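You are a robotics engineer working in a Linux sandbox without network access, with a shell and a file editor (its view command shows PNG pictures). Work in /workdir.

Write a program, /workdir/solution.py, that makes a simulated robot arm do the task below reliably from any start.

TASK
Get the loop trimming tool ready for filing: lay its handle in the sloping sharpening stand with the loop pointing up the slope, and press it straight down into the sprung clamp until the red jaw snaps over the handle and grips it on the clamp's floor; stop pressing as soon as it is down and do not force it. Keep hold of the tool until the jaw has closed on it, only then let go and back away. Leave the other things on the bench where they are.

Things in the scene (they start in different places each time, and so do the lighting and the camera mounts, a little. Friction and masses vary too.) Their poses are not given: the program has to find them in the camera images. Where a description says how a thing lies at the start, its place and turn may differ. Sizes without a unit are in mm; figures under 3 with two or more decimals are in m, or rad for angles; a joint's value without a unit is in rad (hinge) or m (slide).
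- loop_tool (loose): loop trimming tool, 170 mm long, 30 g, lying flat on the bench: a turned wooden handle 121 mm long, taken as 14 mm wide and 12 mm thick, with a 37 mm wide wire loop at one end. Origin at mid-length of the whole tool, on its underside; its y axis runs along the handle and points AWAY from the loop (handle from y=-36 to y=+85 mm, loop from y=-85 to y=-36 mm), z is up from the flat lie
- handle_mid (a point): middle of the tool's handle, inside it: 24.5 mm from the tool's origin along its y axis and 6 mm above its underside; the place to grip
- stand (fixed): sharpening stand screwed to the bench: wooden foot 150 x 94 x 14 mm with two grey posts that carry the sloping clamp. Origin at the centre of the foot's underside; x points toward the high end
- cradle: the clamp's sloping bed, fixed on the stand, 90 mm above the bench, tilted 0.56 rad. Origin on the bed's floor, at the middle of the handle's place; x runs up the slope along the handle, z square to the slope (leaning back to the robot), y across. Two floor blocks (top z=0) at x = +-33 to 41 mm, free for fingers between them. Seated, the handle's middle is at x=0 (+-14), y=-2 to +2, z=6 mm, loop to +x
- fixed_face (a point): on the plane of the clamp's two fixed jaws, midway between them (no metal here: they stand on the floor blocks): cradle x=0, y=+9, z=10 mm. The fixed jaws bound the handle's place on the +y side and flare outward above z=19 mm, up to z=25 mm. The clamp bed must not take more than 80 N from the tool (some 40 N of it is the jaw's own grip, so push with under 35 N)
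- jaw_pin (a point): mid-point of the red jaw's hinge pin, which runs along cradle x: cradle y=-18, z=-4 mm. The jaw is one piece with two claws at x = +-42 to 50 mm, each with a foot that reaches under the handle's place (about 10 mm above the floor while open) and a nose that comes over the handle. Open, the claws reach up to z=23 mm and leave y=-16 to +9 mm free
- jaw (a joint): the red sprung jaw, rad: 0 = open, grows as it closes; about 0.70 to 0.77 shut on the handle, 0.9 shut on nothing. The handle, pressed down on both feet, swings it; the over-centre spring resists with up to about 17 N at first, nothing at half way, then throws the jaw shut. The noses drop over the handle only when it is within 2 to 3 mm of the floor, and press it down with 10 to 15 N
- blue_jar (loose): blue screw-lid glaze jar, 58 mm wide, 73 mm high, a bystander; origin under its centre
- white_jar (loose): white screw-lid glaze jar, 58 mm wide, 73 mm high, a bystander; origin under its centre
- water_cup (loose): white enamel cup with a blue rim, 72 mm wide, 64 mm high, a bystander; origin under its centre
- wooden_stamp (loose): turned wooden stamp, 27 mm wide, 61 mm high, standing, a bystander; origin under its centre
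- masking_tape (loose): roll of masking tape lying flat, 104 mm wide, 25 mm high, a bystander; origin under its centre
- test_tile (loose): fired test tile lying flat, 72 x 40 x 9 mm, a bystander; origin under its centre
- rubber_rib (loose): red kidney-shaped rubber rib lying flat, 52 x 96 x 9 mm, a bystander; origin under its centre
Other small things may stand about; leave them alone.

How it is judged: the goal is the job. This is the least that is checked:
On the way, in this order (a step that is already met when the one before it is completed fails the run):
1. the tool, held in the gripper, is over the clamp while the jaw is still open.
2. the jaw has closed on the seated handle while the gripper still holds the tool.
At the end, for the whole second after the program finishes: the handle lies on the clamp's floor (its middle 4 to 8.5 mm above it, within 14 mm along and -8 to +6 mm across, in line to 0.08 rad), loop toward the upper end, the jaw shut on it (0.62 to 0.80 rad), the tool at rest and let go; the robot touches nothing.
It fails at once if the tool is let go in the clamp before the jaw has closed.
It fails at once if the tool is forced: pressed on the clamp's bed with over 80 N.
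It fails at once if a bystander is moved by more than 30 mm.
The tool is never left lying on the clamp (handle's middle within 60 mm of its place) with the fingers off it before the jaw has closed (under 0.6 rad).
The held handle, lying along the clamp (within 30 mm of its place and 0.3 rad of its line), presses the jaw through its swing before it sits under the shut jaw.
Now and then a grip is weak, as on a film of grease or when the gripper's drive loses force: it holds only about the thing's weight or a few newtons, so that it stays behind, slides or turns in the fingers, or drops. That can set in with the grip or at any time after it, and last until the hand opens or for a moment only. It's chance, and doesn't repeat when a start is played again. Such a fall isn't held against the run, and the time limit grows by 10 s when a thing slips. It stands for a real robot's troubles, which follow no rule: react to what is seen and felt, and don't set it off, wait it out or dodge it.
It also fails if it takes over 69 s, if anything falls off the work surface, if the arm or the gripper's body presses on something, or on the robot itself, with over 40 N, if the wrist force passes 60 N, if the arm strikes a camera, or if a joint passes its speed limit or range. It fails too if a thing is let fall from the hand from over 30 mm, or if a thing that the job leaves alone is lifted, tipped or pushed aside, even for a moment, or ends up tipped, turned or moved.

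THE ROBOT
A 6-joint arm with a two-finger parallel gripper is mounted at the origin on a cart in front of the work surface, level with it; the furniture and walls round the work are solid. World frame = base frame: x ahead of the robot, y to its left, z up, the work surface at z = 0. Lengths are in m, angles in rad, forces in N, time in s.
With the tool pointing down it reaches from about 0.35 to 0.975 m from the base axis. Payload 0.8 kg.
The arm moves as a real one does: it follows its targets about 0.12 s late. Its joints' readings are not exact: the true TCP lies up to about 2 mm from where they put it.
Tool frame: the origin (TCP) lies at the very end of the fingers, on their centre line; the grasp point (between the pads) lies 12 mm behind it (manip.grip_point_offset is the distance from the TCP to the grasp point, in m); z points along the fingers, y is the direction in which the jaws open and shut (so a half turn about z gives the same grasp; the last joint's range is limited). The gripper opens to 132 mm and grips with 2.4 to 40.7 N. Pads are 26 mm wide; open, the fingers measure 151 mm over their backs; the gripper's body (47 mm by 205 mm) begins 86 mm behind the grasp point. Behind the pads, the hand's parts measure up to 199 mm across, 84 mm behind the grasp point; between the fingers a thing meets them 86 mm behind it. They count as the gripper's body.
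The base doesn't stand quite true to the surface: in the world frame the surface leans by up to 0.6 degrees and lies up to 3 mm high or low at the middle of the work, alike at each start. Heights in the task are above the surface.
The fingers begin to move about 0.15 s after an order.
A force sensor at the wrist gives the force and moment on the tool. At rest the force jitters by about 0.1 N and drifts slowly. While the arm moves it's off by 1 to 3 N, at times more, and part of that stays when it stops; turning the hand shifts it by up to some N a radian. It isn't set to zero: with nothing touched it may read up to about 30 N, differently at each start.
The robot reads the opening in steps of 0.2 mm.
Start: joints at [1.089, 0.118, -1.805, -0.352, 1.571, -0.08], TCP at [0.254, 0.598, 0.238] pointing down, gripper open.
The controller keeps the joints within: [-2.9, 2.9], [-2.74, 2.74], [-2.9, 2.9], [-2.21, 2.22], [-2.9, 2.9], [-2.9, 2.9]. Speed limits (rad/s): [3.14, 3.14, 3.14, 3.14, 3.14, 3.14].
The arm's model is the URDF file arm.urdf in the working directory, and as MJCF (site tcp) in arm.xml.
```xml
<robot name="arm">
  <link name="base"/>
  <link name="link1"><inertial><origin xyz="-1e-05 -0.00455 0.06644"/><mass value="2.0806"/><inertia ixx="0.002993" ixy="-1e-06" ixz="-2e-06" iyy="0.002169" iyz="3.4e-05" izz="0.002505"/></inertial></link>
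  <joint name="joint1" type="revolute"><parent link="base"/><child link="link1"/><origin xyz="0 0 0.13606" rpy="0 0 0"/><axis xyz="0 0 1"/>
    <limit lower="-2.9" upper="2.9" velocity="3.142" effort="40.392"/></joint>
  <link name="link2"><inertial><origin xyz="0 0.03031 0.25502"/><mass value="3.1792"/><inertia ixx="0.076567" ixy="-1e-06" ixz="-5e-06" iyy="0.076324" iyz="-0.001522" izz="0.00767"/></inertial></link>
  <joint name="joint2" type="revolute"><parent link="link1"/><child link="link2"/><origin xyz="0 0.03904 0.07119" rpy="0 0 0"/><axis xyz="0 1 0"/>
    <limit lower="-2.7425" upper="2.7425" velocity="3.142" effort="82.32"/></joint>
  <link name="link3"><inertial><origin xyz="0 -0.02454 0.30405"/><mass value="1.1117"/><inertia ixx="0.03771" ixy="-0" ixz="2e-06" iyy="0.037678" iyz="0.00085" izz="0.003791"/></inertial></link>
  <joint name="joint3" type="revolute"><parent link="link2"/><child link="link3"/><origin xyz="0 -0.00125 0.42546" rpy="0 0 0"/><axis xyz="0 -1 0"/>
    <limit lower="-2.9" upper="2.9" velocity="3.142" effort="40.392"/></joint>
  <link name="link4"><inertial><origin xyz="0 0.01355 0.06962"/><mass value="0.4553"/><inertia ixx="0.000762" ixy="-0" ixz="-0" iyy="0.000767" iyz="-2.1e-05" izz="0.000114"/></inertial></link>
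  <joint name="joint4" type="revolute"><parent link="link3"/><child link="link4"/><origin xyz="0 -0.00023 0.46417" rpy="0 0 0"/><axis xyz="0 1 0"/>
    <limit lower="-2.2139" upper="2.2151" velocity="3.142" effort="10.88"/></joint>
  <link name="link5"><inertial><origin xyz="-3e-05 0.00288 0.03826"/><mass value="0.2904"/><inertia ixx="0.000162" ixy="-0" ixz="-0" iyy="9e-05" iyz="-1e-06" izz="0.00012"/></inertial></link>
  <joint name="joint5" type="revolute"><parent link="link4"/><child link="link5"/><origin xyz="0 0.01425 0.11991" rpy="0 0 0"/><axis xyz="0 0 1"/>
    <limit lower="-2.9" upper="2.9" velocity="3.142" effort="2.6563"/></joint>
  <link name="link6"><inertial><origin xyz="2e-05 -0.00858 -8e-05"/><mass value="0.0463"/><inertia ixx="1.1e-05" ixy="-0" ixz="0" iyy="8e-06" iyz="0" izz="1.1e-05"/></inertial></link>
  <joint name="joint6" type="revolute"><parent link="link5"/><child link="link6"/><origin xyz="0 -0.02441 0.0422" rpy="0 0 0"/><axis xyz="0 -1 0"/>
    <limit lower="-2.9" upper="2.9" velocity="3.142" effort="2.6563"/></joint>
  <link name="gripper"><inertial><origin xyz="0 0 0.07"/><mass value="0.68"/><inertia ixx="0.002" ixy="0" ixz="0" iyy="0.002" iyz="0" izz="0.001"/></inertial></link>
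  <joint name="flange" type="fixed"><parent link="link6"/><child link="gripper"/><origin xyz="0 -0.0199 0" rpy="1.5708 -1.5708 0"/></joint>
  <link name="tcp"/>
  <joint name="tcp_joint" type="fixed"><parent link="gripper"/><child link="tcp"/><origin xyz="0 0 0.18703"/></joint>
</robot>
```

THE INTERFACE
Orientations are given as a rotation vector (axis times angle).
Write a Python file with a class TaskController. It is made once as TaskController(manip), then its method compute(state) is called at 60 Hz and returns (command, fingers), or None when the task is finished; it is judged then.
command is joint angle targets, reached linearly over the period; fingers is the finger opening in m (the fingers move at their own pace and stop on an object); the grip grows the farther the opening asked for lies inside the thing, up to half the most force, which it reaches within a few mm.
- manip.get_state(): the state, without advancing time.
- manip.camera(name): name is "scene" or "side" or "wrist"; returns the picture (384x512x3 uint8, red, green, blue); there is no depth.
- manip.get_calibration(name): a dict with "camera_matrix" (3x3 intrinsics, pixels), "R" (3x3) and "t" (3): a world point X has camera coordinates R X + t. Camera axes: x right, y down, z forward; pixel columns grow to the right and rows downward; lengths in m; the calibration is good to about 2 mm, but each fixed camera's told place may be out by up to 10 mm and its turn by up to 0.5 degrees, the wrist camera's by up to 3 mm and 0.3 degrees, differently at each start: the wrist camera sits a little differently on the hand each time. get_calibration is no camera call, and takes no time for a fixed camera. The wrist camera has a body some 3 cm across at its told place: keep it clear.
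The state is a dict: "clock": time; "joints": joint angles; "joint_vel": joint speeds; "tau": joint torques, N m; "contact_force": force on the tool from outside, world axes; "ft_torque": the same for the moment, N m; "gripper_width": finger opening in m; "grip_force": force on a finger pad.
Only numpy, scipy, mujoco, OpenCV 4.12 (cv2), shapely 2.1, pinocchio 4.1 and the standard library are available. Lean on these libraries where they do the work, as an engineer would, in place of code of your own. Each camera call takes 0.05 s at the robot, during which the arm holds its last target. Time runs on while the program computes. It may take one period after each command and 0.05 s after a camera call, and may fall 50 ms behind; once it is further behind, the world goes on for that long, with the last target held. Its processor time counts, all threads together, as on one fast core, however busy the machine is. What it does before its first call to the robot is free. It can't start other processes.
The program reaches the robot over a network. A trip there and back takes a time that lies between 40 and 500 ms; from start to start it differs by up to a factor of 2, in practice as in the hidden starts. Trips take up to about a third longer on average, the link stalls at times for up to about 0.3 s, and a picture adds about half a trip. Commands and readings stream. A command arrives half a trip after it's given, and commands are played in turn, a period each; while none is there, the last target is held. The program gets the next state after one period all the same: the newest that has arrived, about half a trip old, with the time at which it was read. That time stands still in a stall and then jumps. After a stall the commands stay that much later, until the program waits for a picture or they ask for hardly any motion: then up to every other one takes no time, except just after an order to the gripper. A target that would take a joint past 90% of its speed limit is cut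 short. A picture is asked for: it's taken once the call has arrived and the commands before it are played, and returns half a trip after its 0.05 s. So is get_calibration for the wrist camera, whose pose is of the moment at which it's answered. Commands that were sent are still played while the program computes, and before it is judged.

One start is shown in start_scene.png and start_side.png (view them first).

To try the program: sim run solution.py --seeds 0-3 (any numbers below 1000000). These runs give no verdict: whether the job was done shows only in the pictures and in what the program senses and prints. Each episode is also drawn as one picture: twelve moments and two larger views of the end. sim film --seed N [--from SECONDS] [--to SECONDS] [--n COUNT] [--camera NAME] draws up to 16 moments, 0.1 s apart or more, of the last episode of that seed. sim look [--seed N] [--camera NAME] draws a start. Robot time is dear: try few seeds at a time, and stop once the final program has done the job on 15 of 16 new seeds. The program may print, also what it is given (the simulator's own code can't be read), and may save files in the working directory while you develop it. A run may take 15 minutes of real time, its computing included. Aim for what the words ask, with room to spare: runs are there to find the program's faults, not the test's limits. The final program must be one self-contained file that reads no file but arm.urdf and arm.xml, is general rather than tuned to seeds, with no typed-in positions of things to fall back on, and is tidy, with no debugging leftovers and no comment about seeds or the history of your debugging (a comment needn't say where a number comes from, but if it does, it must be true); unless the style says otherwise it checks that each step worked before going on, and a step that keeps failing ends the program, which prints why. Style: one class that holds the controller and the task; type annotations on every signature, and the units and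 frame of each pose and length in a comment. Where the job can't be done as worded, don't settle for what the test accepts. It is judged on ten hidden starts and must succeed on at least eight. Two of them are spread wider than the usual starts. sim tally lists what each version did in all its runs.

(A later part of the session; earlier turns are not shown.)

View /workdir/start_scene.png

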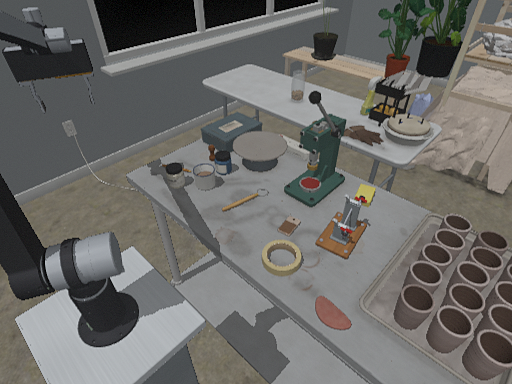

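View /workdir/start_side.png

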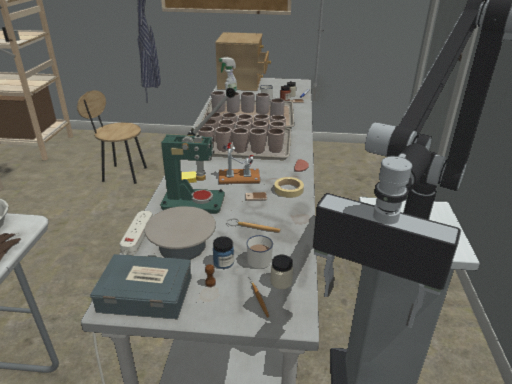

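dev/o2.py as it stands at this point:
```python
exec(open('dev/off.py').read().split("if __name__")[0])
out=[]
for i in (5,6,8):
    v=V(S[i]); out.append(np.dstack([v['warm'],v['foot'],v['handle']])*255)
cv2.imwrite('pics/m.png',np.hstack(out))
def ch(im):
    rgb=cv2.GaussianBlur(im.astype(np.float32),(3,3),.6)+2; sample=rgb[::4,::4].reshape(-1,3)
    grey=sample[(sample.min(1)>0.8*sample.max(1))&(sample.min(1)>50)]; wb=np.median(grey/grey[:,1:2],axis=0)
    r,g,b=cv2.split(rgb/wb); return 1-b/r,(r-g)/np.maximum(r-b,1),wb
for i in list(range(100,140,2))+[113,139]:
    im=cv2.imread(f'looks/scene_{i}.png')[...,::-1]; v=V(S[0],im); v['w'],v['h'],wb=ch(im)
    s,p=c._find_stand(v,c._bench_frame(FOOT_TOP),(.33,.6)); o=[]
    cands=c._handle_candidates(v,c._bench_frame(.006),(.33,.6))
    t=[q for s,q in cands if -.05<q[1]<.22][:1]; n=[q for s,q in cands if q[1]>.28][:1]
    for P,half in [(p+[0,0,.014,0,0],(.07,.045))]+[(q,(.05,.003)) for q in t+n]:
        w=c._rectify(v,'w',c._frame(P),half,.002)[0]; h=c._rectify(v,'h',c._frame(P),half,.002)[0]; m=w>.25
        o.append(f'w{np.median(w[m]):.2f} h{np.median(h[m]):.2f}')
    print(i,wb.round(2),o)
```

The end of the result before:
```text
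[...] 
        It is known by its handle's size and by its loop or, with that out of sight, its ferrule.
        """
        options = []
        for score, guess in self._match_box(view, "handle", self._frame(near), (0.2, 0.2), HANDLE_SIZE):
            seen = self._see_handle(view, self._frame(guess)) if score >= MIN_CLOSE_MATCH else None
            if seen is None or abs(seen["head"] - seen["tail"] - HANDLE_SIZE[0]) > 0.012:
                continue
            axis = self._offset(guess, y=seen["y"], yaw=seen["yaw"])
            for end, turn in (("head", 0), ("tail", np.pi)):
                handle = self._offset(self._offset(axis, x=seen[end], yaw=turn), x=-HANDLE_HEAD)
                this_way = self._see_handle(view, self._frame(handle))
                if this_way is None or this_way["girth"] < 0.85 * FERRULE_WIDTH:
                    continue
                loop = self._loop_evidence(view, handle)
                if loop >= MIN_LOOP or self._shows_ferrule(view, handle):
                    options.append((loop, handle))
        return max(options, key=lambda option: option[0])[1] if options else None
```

```bash
cd /workdir && md5sum solution.py && sim run solution.py --seeds 500-507 | grep -v drawn
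```

```text
5157184e6202d3b84fd75976140e3c7d  solution.py
seed 500: ran (27.86 s, 0.59 s of it while the program computed)
  peaks (forces smoothed over 0.04 s; joint_speed as a share of its limit): {'wrist_N': 18.7, 'joint_speed': 0.46}
  printed:
    [ 4.8 s] stand at [ 0.547 -0.268  0.    -0.12 ]
    [ 7.5 s] tool at [0.455 0.102 0.006 0.026]
    [22.9 s] handle down after 10.9 mm, peak 19 N
    [24.1 s] the jaw has shut on the handle
    [26.5 s] done: the tool is clamped at -2.0 mm along, +2.8 mm across, +0.004 rad
seed 501: ran (28.42 s, 0.61 s of it while the program computed)
  peaks (forces smoothed over 0.04 s; joint_speed as a share of its limit): {'wrist_N': 19.29, 'joint_speed': 0.48}
  printed:
    [ 4.8 s] stand at [ 0.621 -0.221  0.003  0.024]
    [ 7.3 s] tool at [0.481 0.163 0.006 0.405]
    [23.6 s] handle down after 10.8 mm, peak 20 N
    [24.9 s] the jaw has shut on the handle
    [27.1 s] done: the tool is clamped at -2.5 mm along, +2.8 mm across, -0.003 rad
seed 502: ran (27.99 s, 0.6 s of it while the program computed)
  peaks (forces smoothed over 0.04 s; joint_speed as a share of its limit): {'wrist_N': 19.86, 'joint_speed': 0.49}
  printed:
    [ 4.9 s] stand at [ 0.546 -0.284 -0.     0.187]
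    [ 8.0 s] tool at [0.468 0.092 0.006 0.02 ]
    [23.3 s] handle down after 11.1 mm, peak 20 N
    [24.5 s] the jaw has shut on the handle
    [26.7 s] done: the tool is clamped at +1.0 mm along, +3.0 mm across, -0.000 rad
seed 503: ran (28.05 s, 0.61 s of it while the program computed)
  peaks (forces smoothed over 0.04 s; joint_speed as a share of its limit): {'wrist_N': 17.63, 'joint_speed': 0.53}
  printed:
    [ 4.7 s] stand at [ 0.61  -0.239  0.002 -0.232]
    [ 7.1 s] tool at [0.517 0.104 0.006 0.458]
    [11.9 s] the loop is covered: drawing the tool back
    [23.6 s] handle down after 10.3 mm, peak 18 N
    [24.4 s] the jaw has shut on the handle
    [26.7 s] done: the tool is clamped at -2.0 mm along, +1.9 mm across, +0.007 rad
seed 504: ran (28.34 s, 0.6 s of it while the program computed)
  peaks (forces smoothed over 0.04 s; joint_speed as a share of its limit): {'wrist_N': 19.48, 'joint_speed': 0.45}
  printed:
    [ 5.1 s] stand at [ 0.5   -0.259  0.     0.122]
    [ 7.8 s] tool at [0.453 0.093 0.006 0.153]
    [23.6 s] handle down after 10.8 mm, peak 20 N
    [24.7 s] the jaw has shut on the handle
    [27.0 s] done: the tool is clamped at -1.0 mm along, +2.1 mm across, +0.002 rad
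seed 505: ran (29.47 s, 0.62 s of it while the program computed)
  peaks (forces smoothed over 0.04 s; joint_speed as a share of its limit): {'wrist_N': 21.45, 'joint_speed': 0.46}
  printed:
    [ 4.8 s] stand at [ 0.51  -0.265 -0.     0.278]
    [ 8.0 s] tool at [ 0.5    0.102  0.006 -0.309]
    [24.8 s] handle down after 10.9 mm, peak 22 N
    [25.9 s] the jaw has shut on the handle
    [28.1 s] done: the tool is clamped at +2.0 mm along, +3.1 mm across, +0.000 rad
seed 506: ran (29.37 s, 0.61 s of it while the program computed)
  peaks (forces smoothed over 0.04 s; joint_speed as a share of its limit): {'wrist_N': 20.88, 'joint_speed': 0.46}
  printed:
    [ 4.8 s] stand at [ 0.491 -0.268  0.003 -0.112]
    [ 7.2 s] tool at [ 0.517  0.096  0.006 -0.072]
    [24.3 s] handle down after 10.8 mm, peak 21 N
    [25.5 s] the jaw has shut on the handle
    [28.0 s] done: the tool is clamped at -1.5 mm along, +2.8 mm across, +0.006 rad
seed 507: ran (31.41 s, 0.62 s of it while the program computed)
  peaks (forces smoothed over 0.04 s; joint_speed as a share of its limit): {'wrist_N': 19.37, 'joint_speed': 0.45}
  printed:
    [ 5.0 s] stand at [ 0.499 -0.288  0.001 -0.007]
    [ 7.8 s] tool at [ 0.419  0.083  0.006 -0.342]
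    [12.8 s] the grip is weak: closing again
    [26.3 s] handle down after 10.8 mm, peak 20 N
    [27.5 s] the jaw has shut on the handle
    [30.1 s] done: the tool is clamped at -1.5 mm along, +2.2 mm across, +0.003 rad
8 run
```

```bash
cd /workdir && sim run solution.py --seeds 508-515 | grep -v drawn; ls -t pics | head -20
```

```text
seed 508: ran (28.17 s, 0.6 s of it while the program computed)
  peaks (forces smoothed over 0.04 s; joint_speed as a share of its limit): {'wrist_N': 21.76, 'joint_speed': 0.45}
  printed:
    [ 4.7 s] stand at [ 0.514 -0.271 -0.001  0.131]
    [ 7.9 s] tool at [0.421 0.001 0.006 0.241]
    [23.3 s] handle down after 10.9 mm, peak 22 N
    [24.6 s] the jaw has shut on the handle
    [26.8 s] done: the tool is clamped at -2.0 mm along, +2.2 mm across, +0.006 rad
seed 509: ran (30.19 s, 0.61 s of it while the program computed)
  peaks (forces smoothed over 0.04 s; joint_speed as a share of its limit): {'wrist_N': 18.73, 'joint_speed': 0.45}
  printed:
    [ 4.8 s] stand at [ 0.573 -0.241 -0.     0.073]
    [ 7.4 s] tool at [ 0.444  0.041  0.006 -0.183]
    [25.2 s] handle down after 10.7 mm, peak 19 N
    [26.4 s] the jaw has shut on the handle
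    [28.9 s] done: the tool is clamped at -3.0 mm along, +2.8 mm across, +0.004 rad
seed 510: ran (28.99 s, 0.6 s of it while the program computed)
  peaks (forces smoothed over 0.04 s; joint_speed as a share of its limit): {'wrist_N': 19.63, 'joint_speed': 0.44}
  printed:
    [ 4.9 s] stand at [ 0.598 -0.297  0.003 -0.047]
    [ 7.7 s] tool at [0.494 0.104 0.006 0.548]
    [13.1 s] the loop is covered: drawing the tool back
    [24.4 s] handle down after 10.7 mm, peak 20 N
    [25.5 s] the jaw has shut on the handle
    [27.7 s] done: the tool is clamped at -1.5 mm along, +2.9 mm across, +0.001 rad
seed 511: ran (28.22 s, 0.59 s of it while the program computed)
  peaks (forces smoothed over 0.04 s; joint_speed as a share of its limit): {'wrist_N': 18.9, 'joint_speed': 0.46}
  printed:
    [ 4.8 s] stand at [ 0.539 -0.211  0.001 -0.16 ]
    [ 7.1 s] tool at [0.467 0.032 0.006 0.269]
    [23.2 s] handle down after 10.8 mm, peak 20 N
    [24.4 s] the jaw has shut on the handle
    [26.9 s] done: the tool is clamped at -2.0 mm along, +1.4 mm across, +0.008 rad
seed 512: ran (25.82 s, 0.57 s of it while the program computed)
  peaks (forces smoothed over 0.04 s; joint_speed as a share of its limit): {'wrist_N': 19.78, 'joint_speed': 0.45}
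  printed:
    [ 4.5 s] stand at [ 0.521 -0.221  0.001  0.016]
    [ 6.7 s] tool at [0.462 0.046 0.006 0.004]
    [21.2 s] handle down after 11.8 mm, peak 20 N
    [22.3 s] the jaw has shut on the handle
    [24.5 s] done: the tool is clamped at -2.5 mm along, +2.5 mm across, +0.003 rad
seed 513: ran (30.72 s, 0.53 s of it while the program computed)
  peaks (forces smoothed over 0.04 s; joint_speed as a share of its limit): {'wrist_N': 20.88, 'joint_speed': 0.47}
  printed:
    [ 4.8 s] stand at [ 0.625 -0.271  0.002  0.14 ]
    [10.2 s] tool at [0.49  0.17  0.006 0.462]
    [25.7 s] handle down after 10.8 mm, peak 21 N
    [27.2 s] the jaw has shut on the handle
    [29.4 s] done: the tool is clamped at -1.5 mm along, +1.9 mm across, +0.003 rad
seed 514: ran (28.42 s, 0.55 s of it while the program computed)
  peaks (forces smoothed over 0.04 s; joint_speed as a share of its limit): {'wrist_N': 20.78, 'joint_speed': 0.6}
  printed:
    [ 5.1 s] stand at [ 0.567 -0.314  0.002  0.084]
    [ 7.6 s] tool at [ 0.474 -0.009  0.006 -0.268]
    [23.4 s] handle down after 10.8 mm, peak 21 N
    [24.7 s] the jaw has shut on the handle
    [27.1 s] done: the tool is clamped at -1.0 mm along, +2.5 mm across, +0.003 rad
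seed 515: ran (27.42 s, 0.59 s of it while the program computed)
  peaks (forces smoothed over 0.04 s; joint_speed as a share of its limit): {'wrist_N': 18.47, 'joint_speed': 0.45}
  printed:
    [ 4.7 s] stand at [ 0.577 -0.267  0.003 -0.082]
    [ 7.3 s] tool at [0.49  0.058 0.006 0.168]
    [22.6 s] handle down after 10.3 mm, peak 19 N
    [23.7 s] the jaw has shut on the handle
    [26.1 s] done: the tool is clamped at -1.5 mm along, +2.4 mm across, +0.005 rad
8 run
film_72_515.png
film_72_514.png
film_72_513.png
film_72_512.png
film_72_511.png
film_72_510.png
film_72_509.png
film_72_508.png
film_64_507.png
film_64_506.png
film_64_505.png
film_64_504.png
film_64_503.png
film_64_502.png
film_64_501.png
film_64_500.png
film_56_404.png
film_56_402.png
m.png
film_54_406.png
```

View /workdir/pics/film_72_510.png

View /workdir/pics/film_64_503.png

```bash
cd /workdir && sim tally; md5sum solution.py; python3 -c "
import cv2
im=cv2.imread('pics/film_72_510.png'); print(im.shape)"; python3 - <<'E'
import re
s=open('/workdir/solution.py').read()
for n in set(re.findall(r'^([A-Z_]+) =',s,re.M))|set(re.findall(r'def (_\w+)',s)):
    if len(re.findall(r'\b'+n+r'\b',s))<2: print('unused',n)
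E
```

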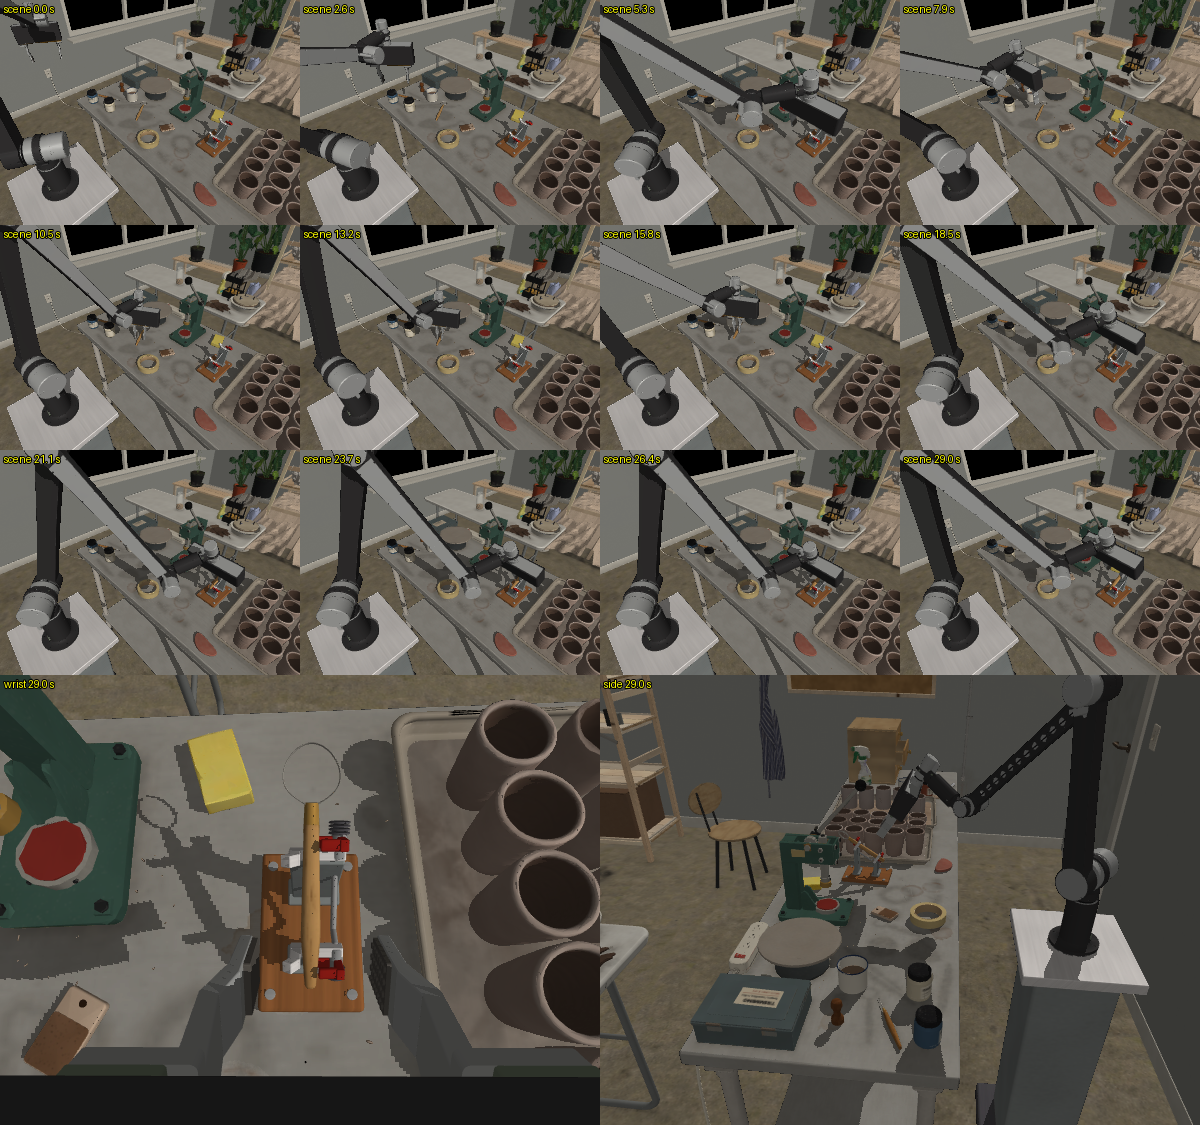

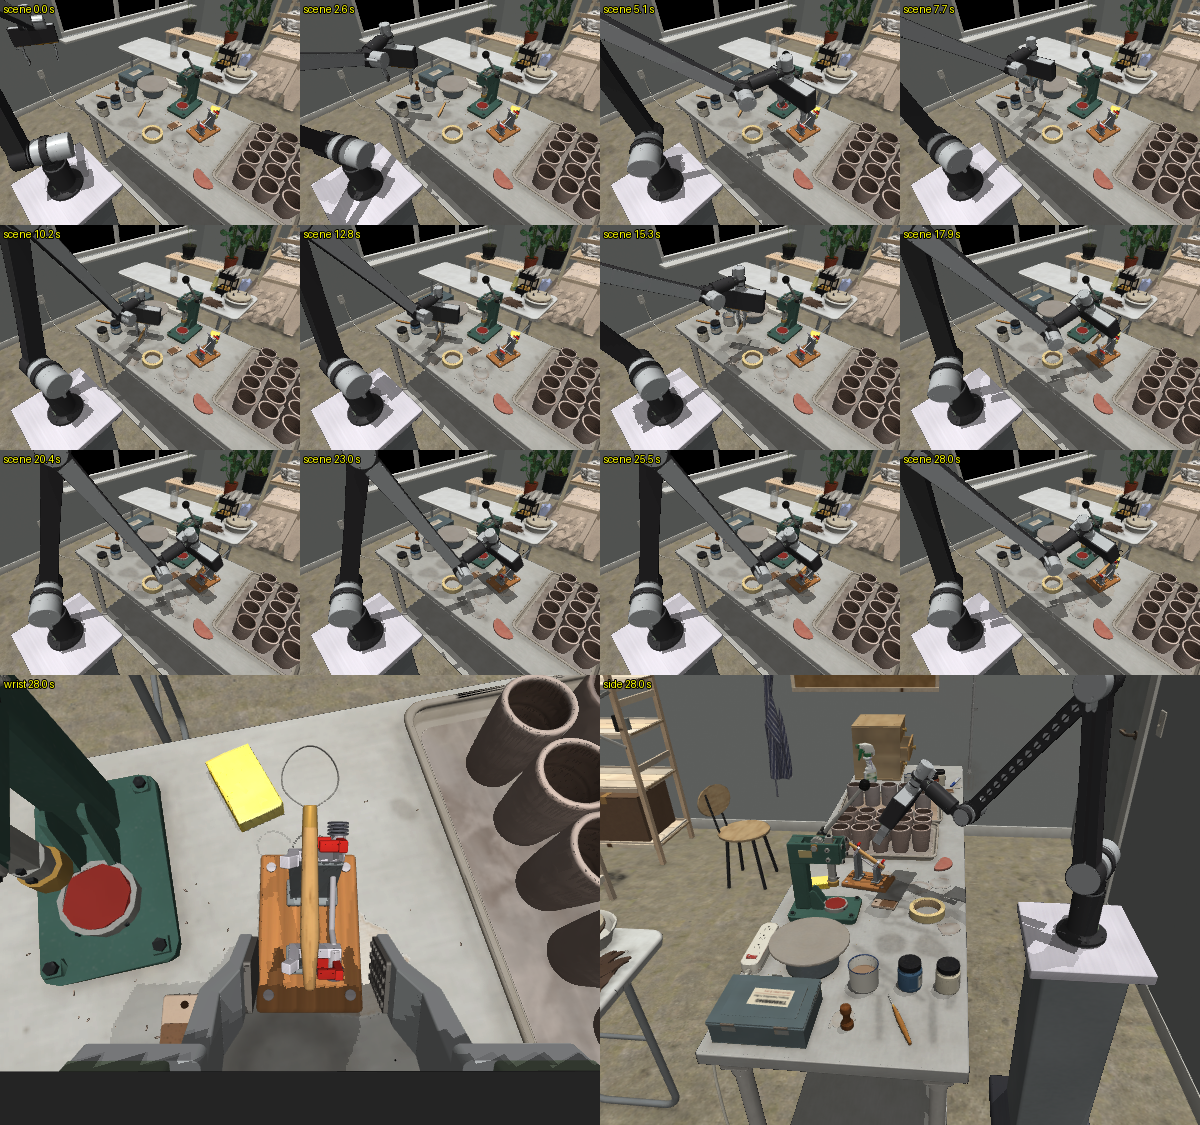

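```text
versions 1-2: 2 runs
version 3, dev/logged.py: 7 runs, on seeds 1-6; peak wrist force 20 N, highest fall 12 mm, largest shift of a thing to be left alone 0 mm
version 4, dev/faults.py: 2 runs, on seeds 7-8; peak wrist force 18 N, highest fall 106 mm, largest shift of a thing to be left alone 1 mm
version 5, dev/faults.py: 2 runs, on seeds 8-9; peak wrist force 26 N, highest fall 104 mm, largest shift of a thing to be left alone 0 mm
version 6, dev/faults.py: 2 runs, on seeds 10-11; peak wrist force 23 N, highest fall 868 mm, largest shift of a thing to be left alone 0 mm
version 7, dev/faults.py: 3 runs, on seeds 12-14; peak wrist force 20 N, highest fall 91 mm, largest shift of a thing to be left alone 14 mm
version 8, dev/faults.py: 8 runs, on seeds 9,15-17; peak wrist force 27 N, highest fall 104 mm, largest shift of a thing to be left alone 11 mm
version 9, solution.py: 8 runs, on seeds 200-207; peak wrist force 28 N, highest fall 0 mm, largest shift of a thing to be left alone 0 mm
version 10, solution.py: 8 runs, on seeds 300-307; peak wrist force 22 N, highest fall 0 mm, largest shift of a thing to be left alone 0 mm
version 11, solution.py: 1 runs, on seeds 307; peak wrist force 19 N, highest fall 0 mm, largest shift of a thing to be left alone 1 mm
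version 12, solution.py: 8 runs, on seeds 400-407; peak wrist force 21 N, highest fall 1 mm, largest shift of a thing to be left alone 0 mm
version 13, dev/short.py: 3 runs, on seeds 402,404,406; peak wrist force 9 N, highest fall 0 mm, largest shift of a thing to be left alone 0 mm
version 14, solution.py as it stands: 18 runs, on seeds 402,404,500-515; peak wrist force 22 N, highest fall 1 mm, largest shift of a thing to be left alone 0 mm
5157184e6202d3b84fd75976140e3c7d  solution.py
(1125, 1200, 3)
unused __init__
```

```bash
cd /workdir && python3 - <<'E'
import cv2,glob,numpy as np
t=[]
for s in range(500,516):
    im=cv2.imread(glob.glob(f'pics/film_*_{s}.png')[0])[720:1030,235:395]
    im=cv2.resize(im,None,fx=1.4,fy=1.4); cv2.putText(im,str(s),(3,18),0,0.6,(0,255,255),2); t.append(im)
cv2.imwrite('pics/m.png',np.vstack([np.hstack(t[:8]),np.hstack(t[8:])]))
E
```

View /workdir/pics/m.png

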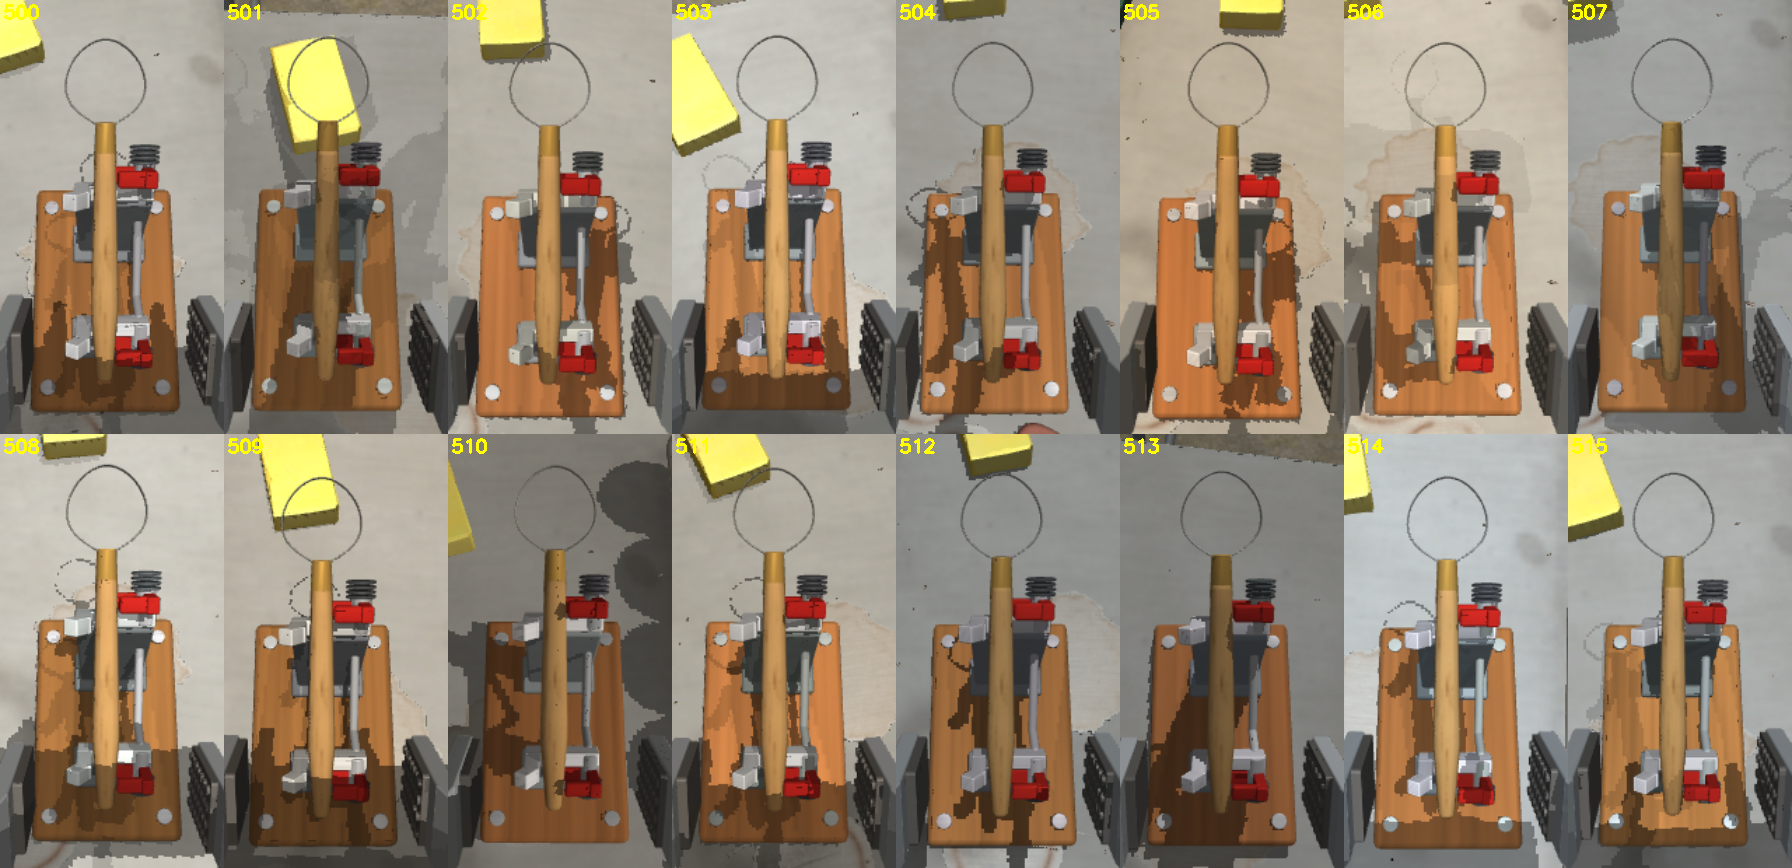

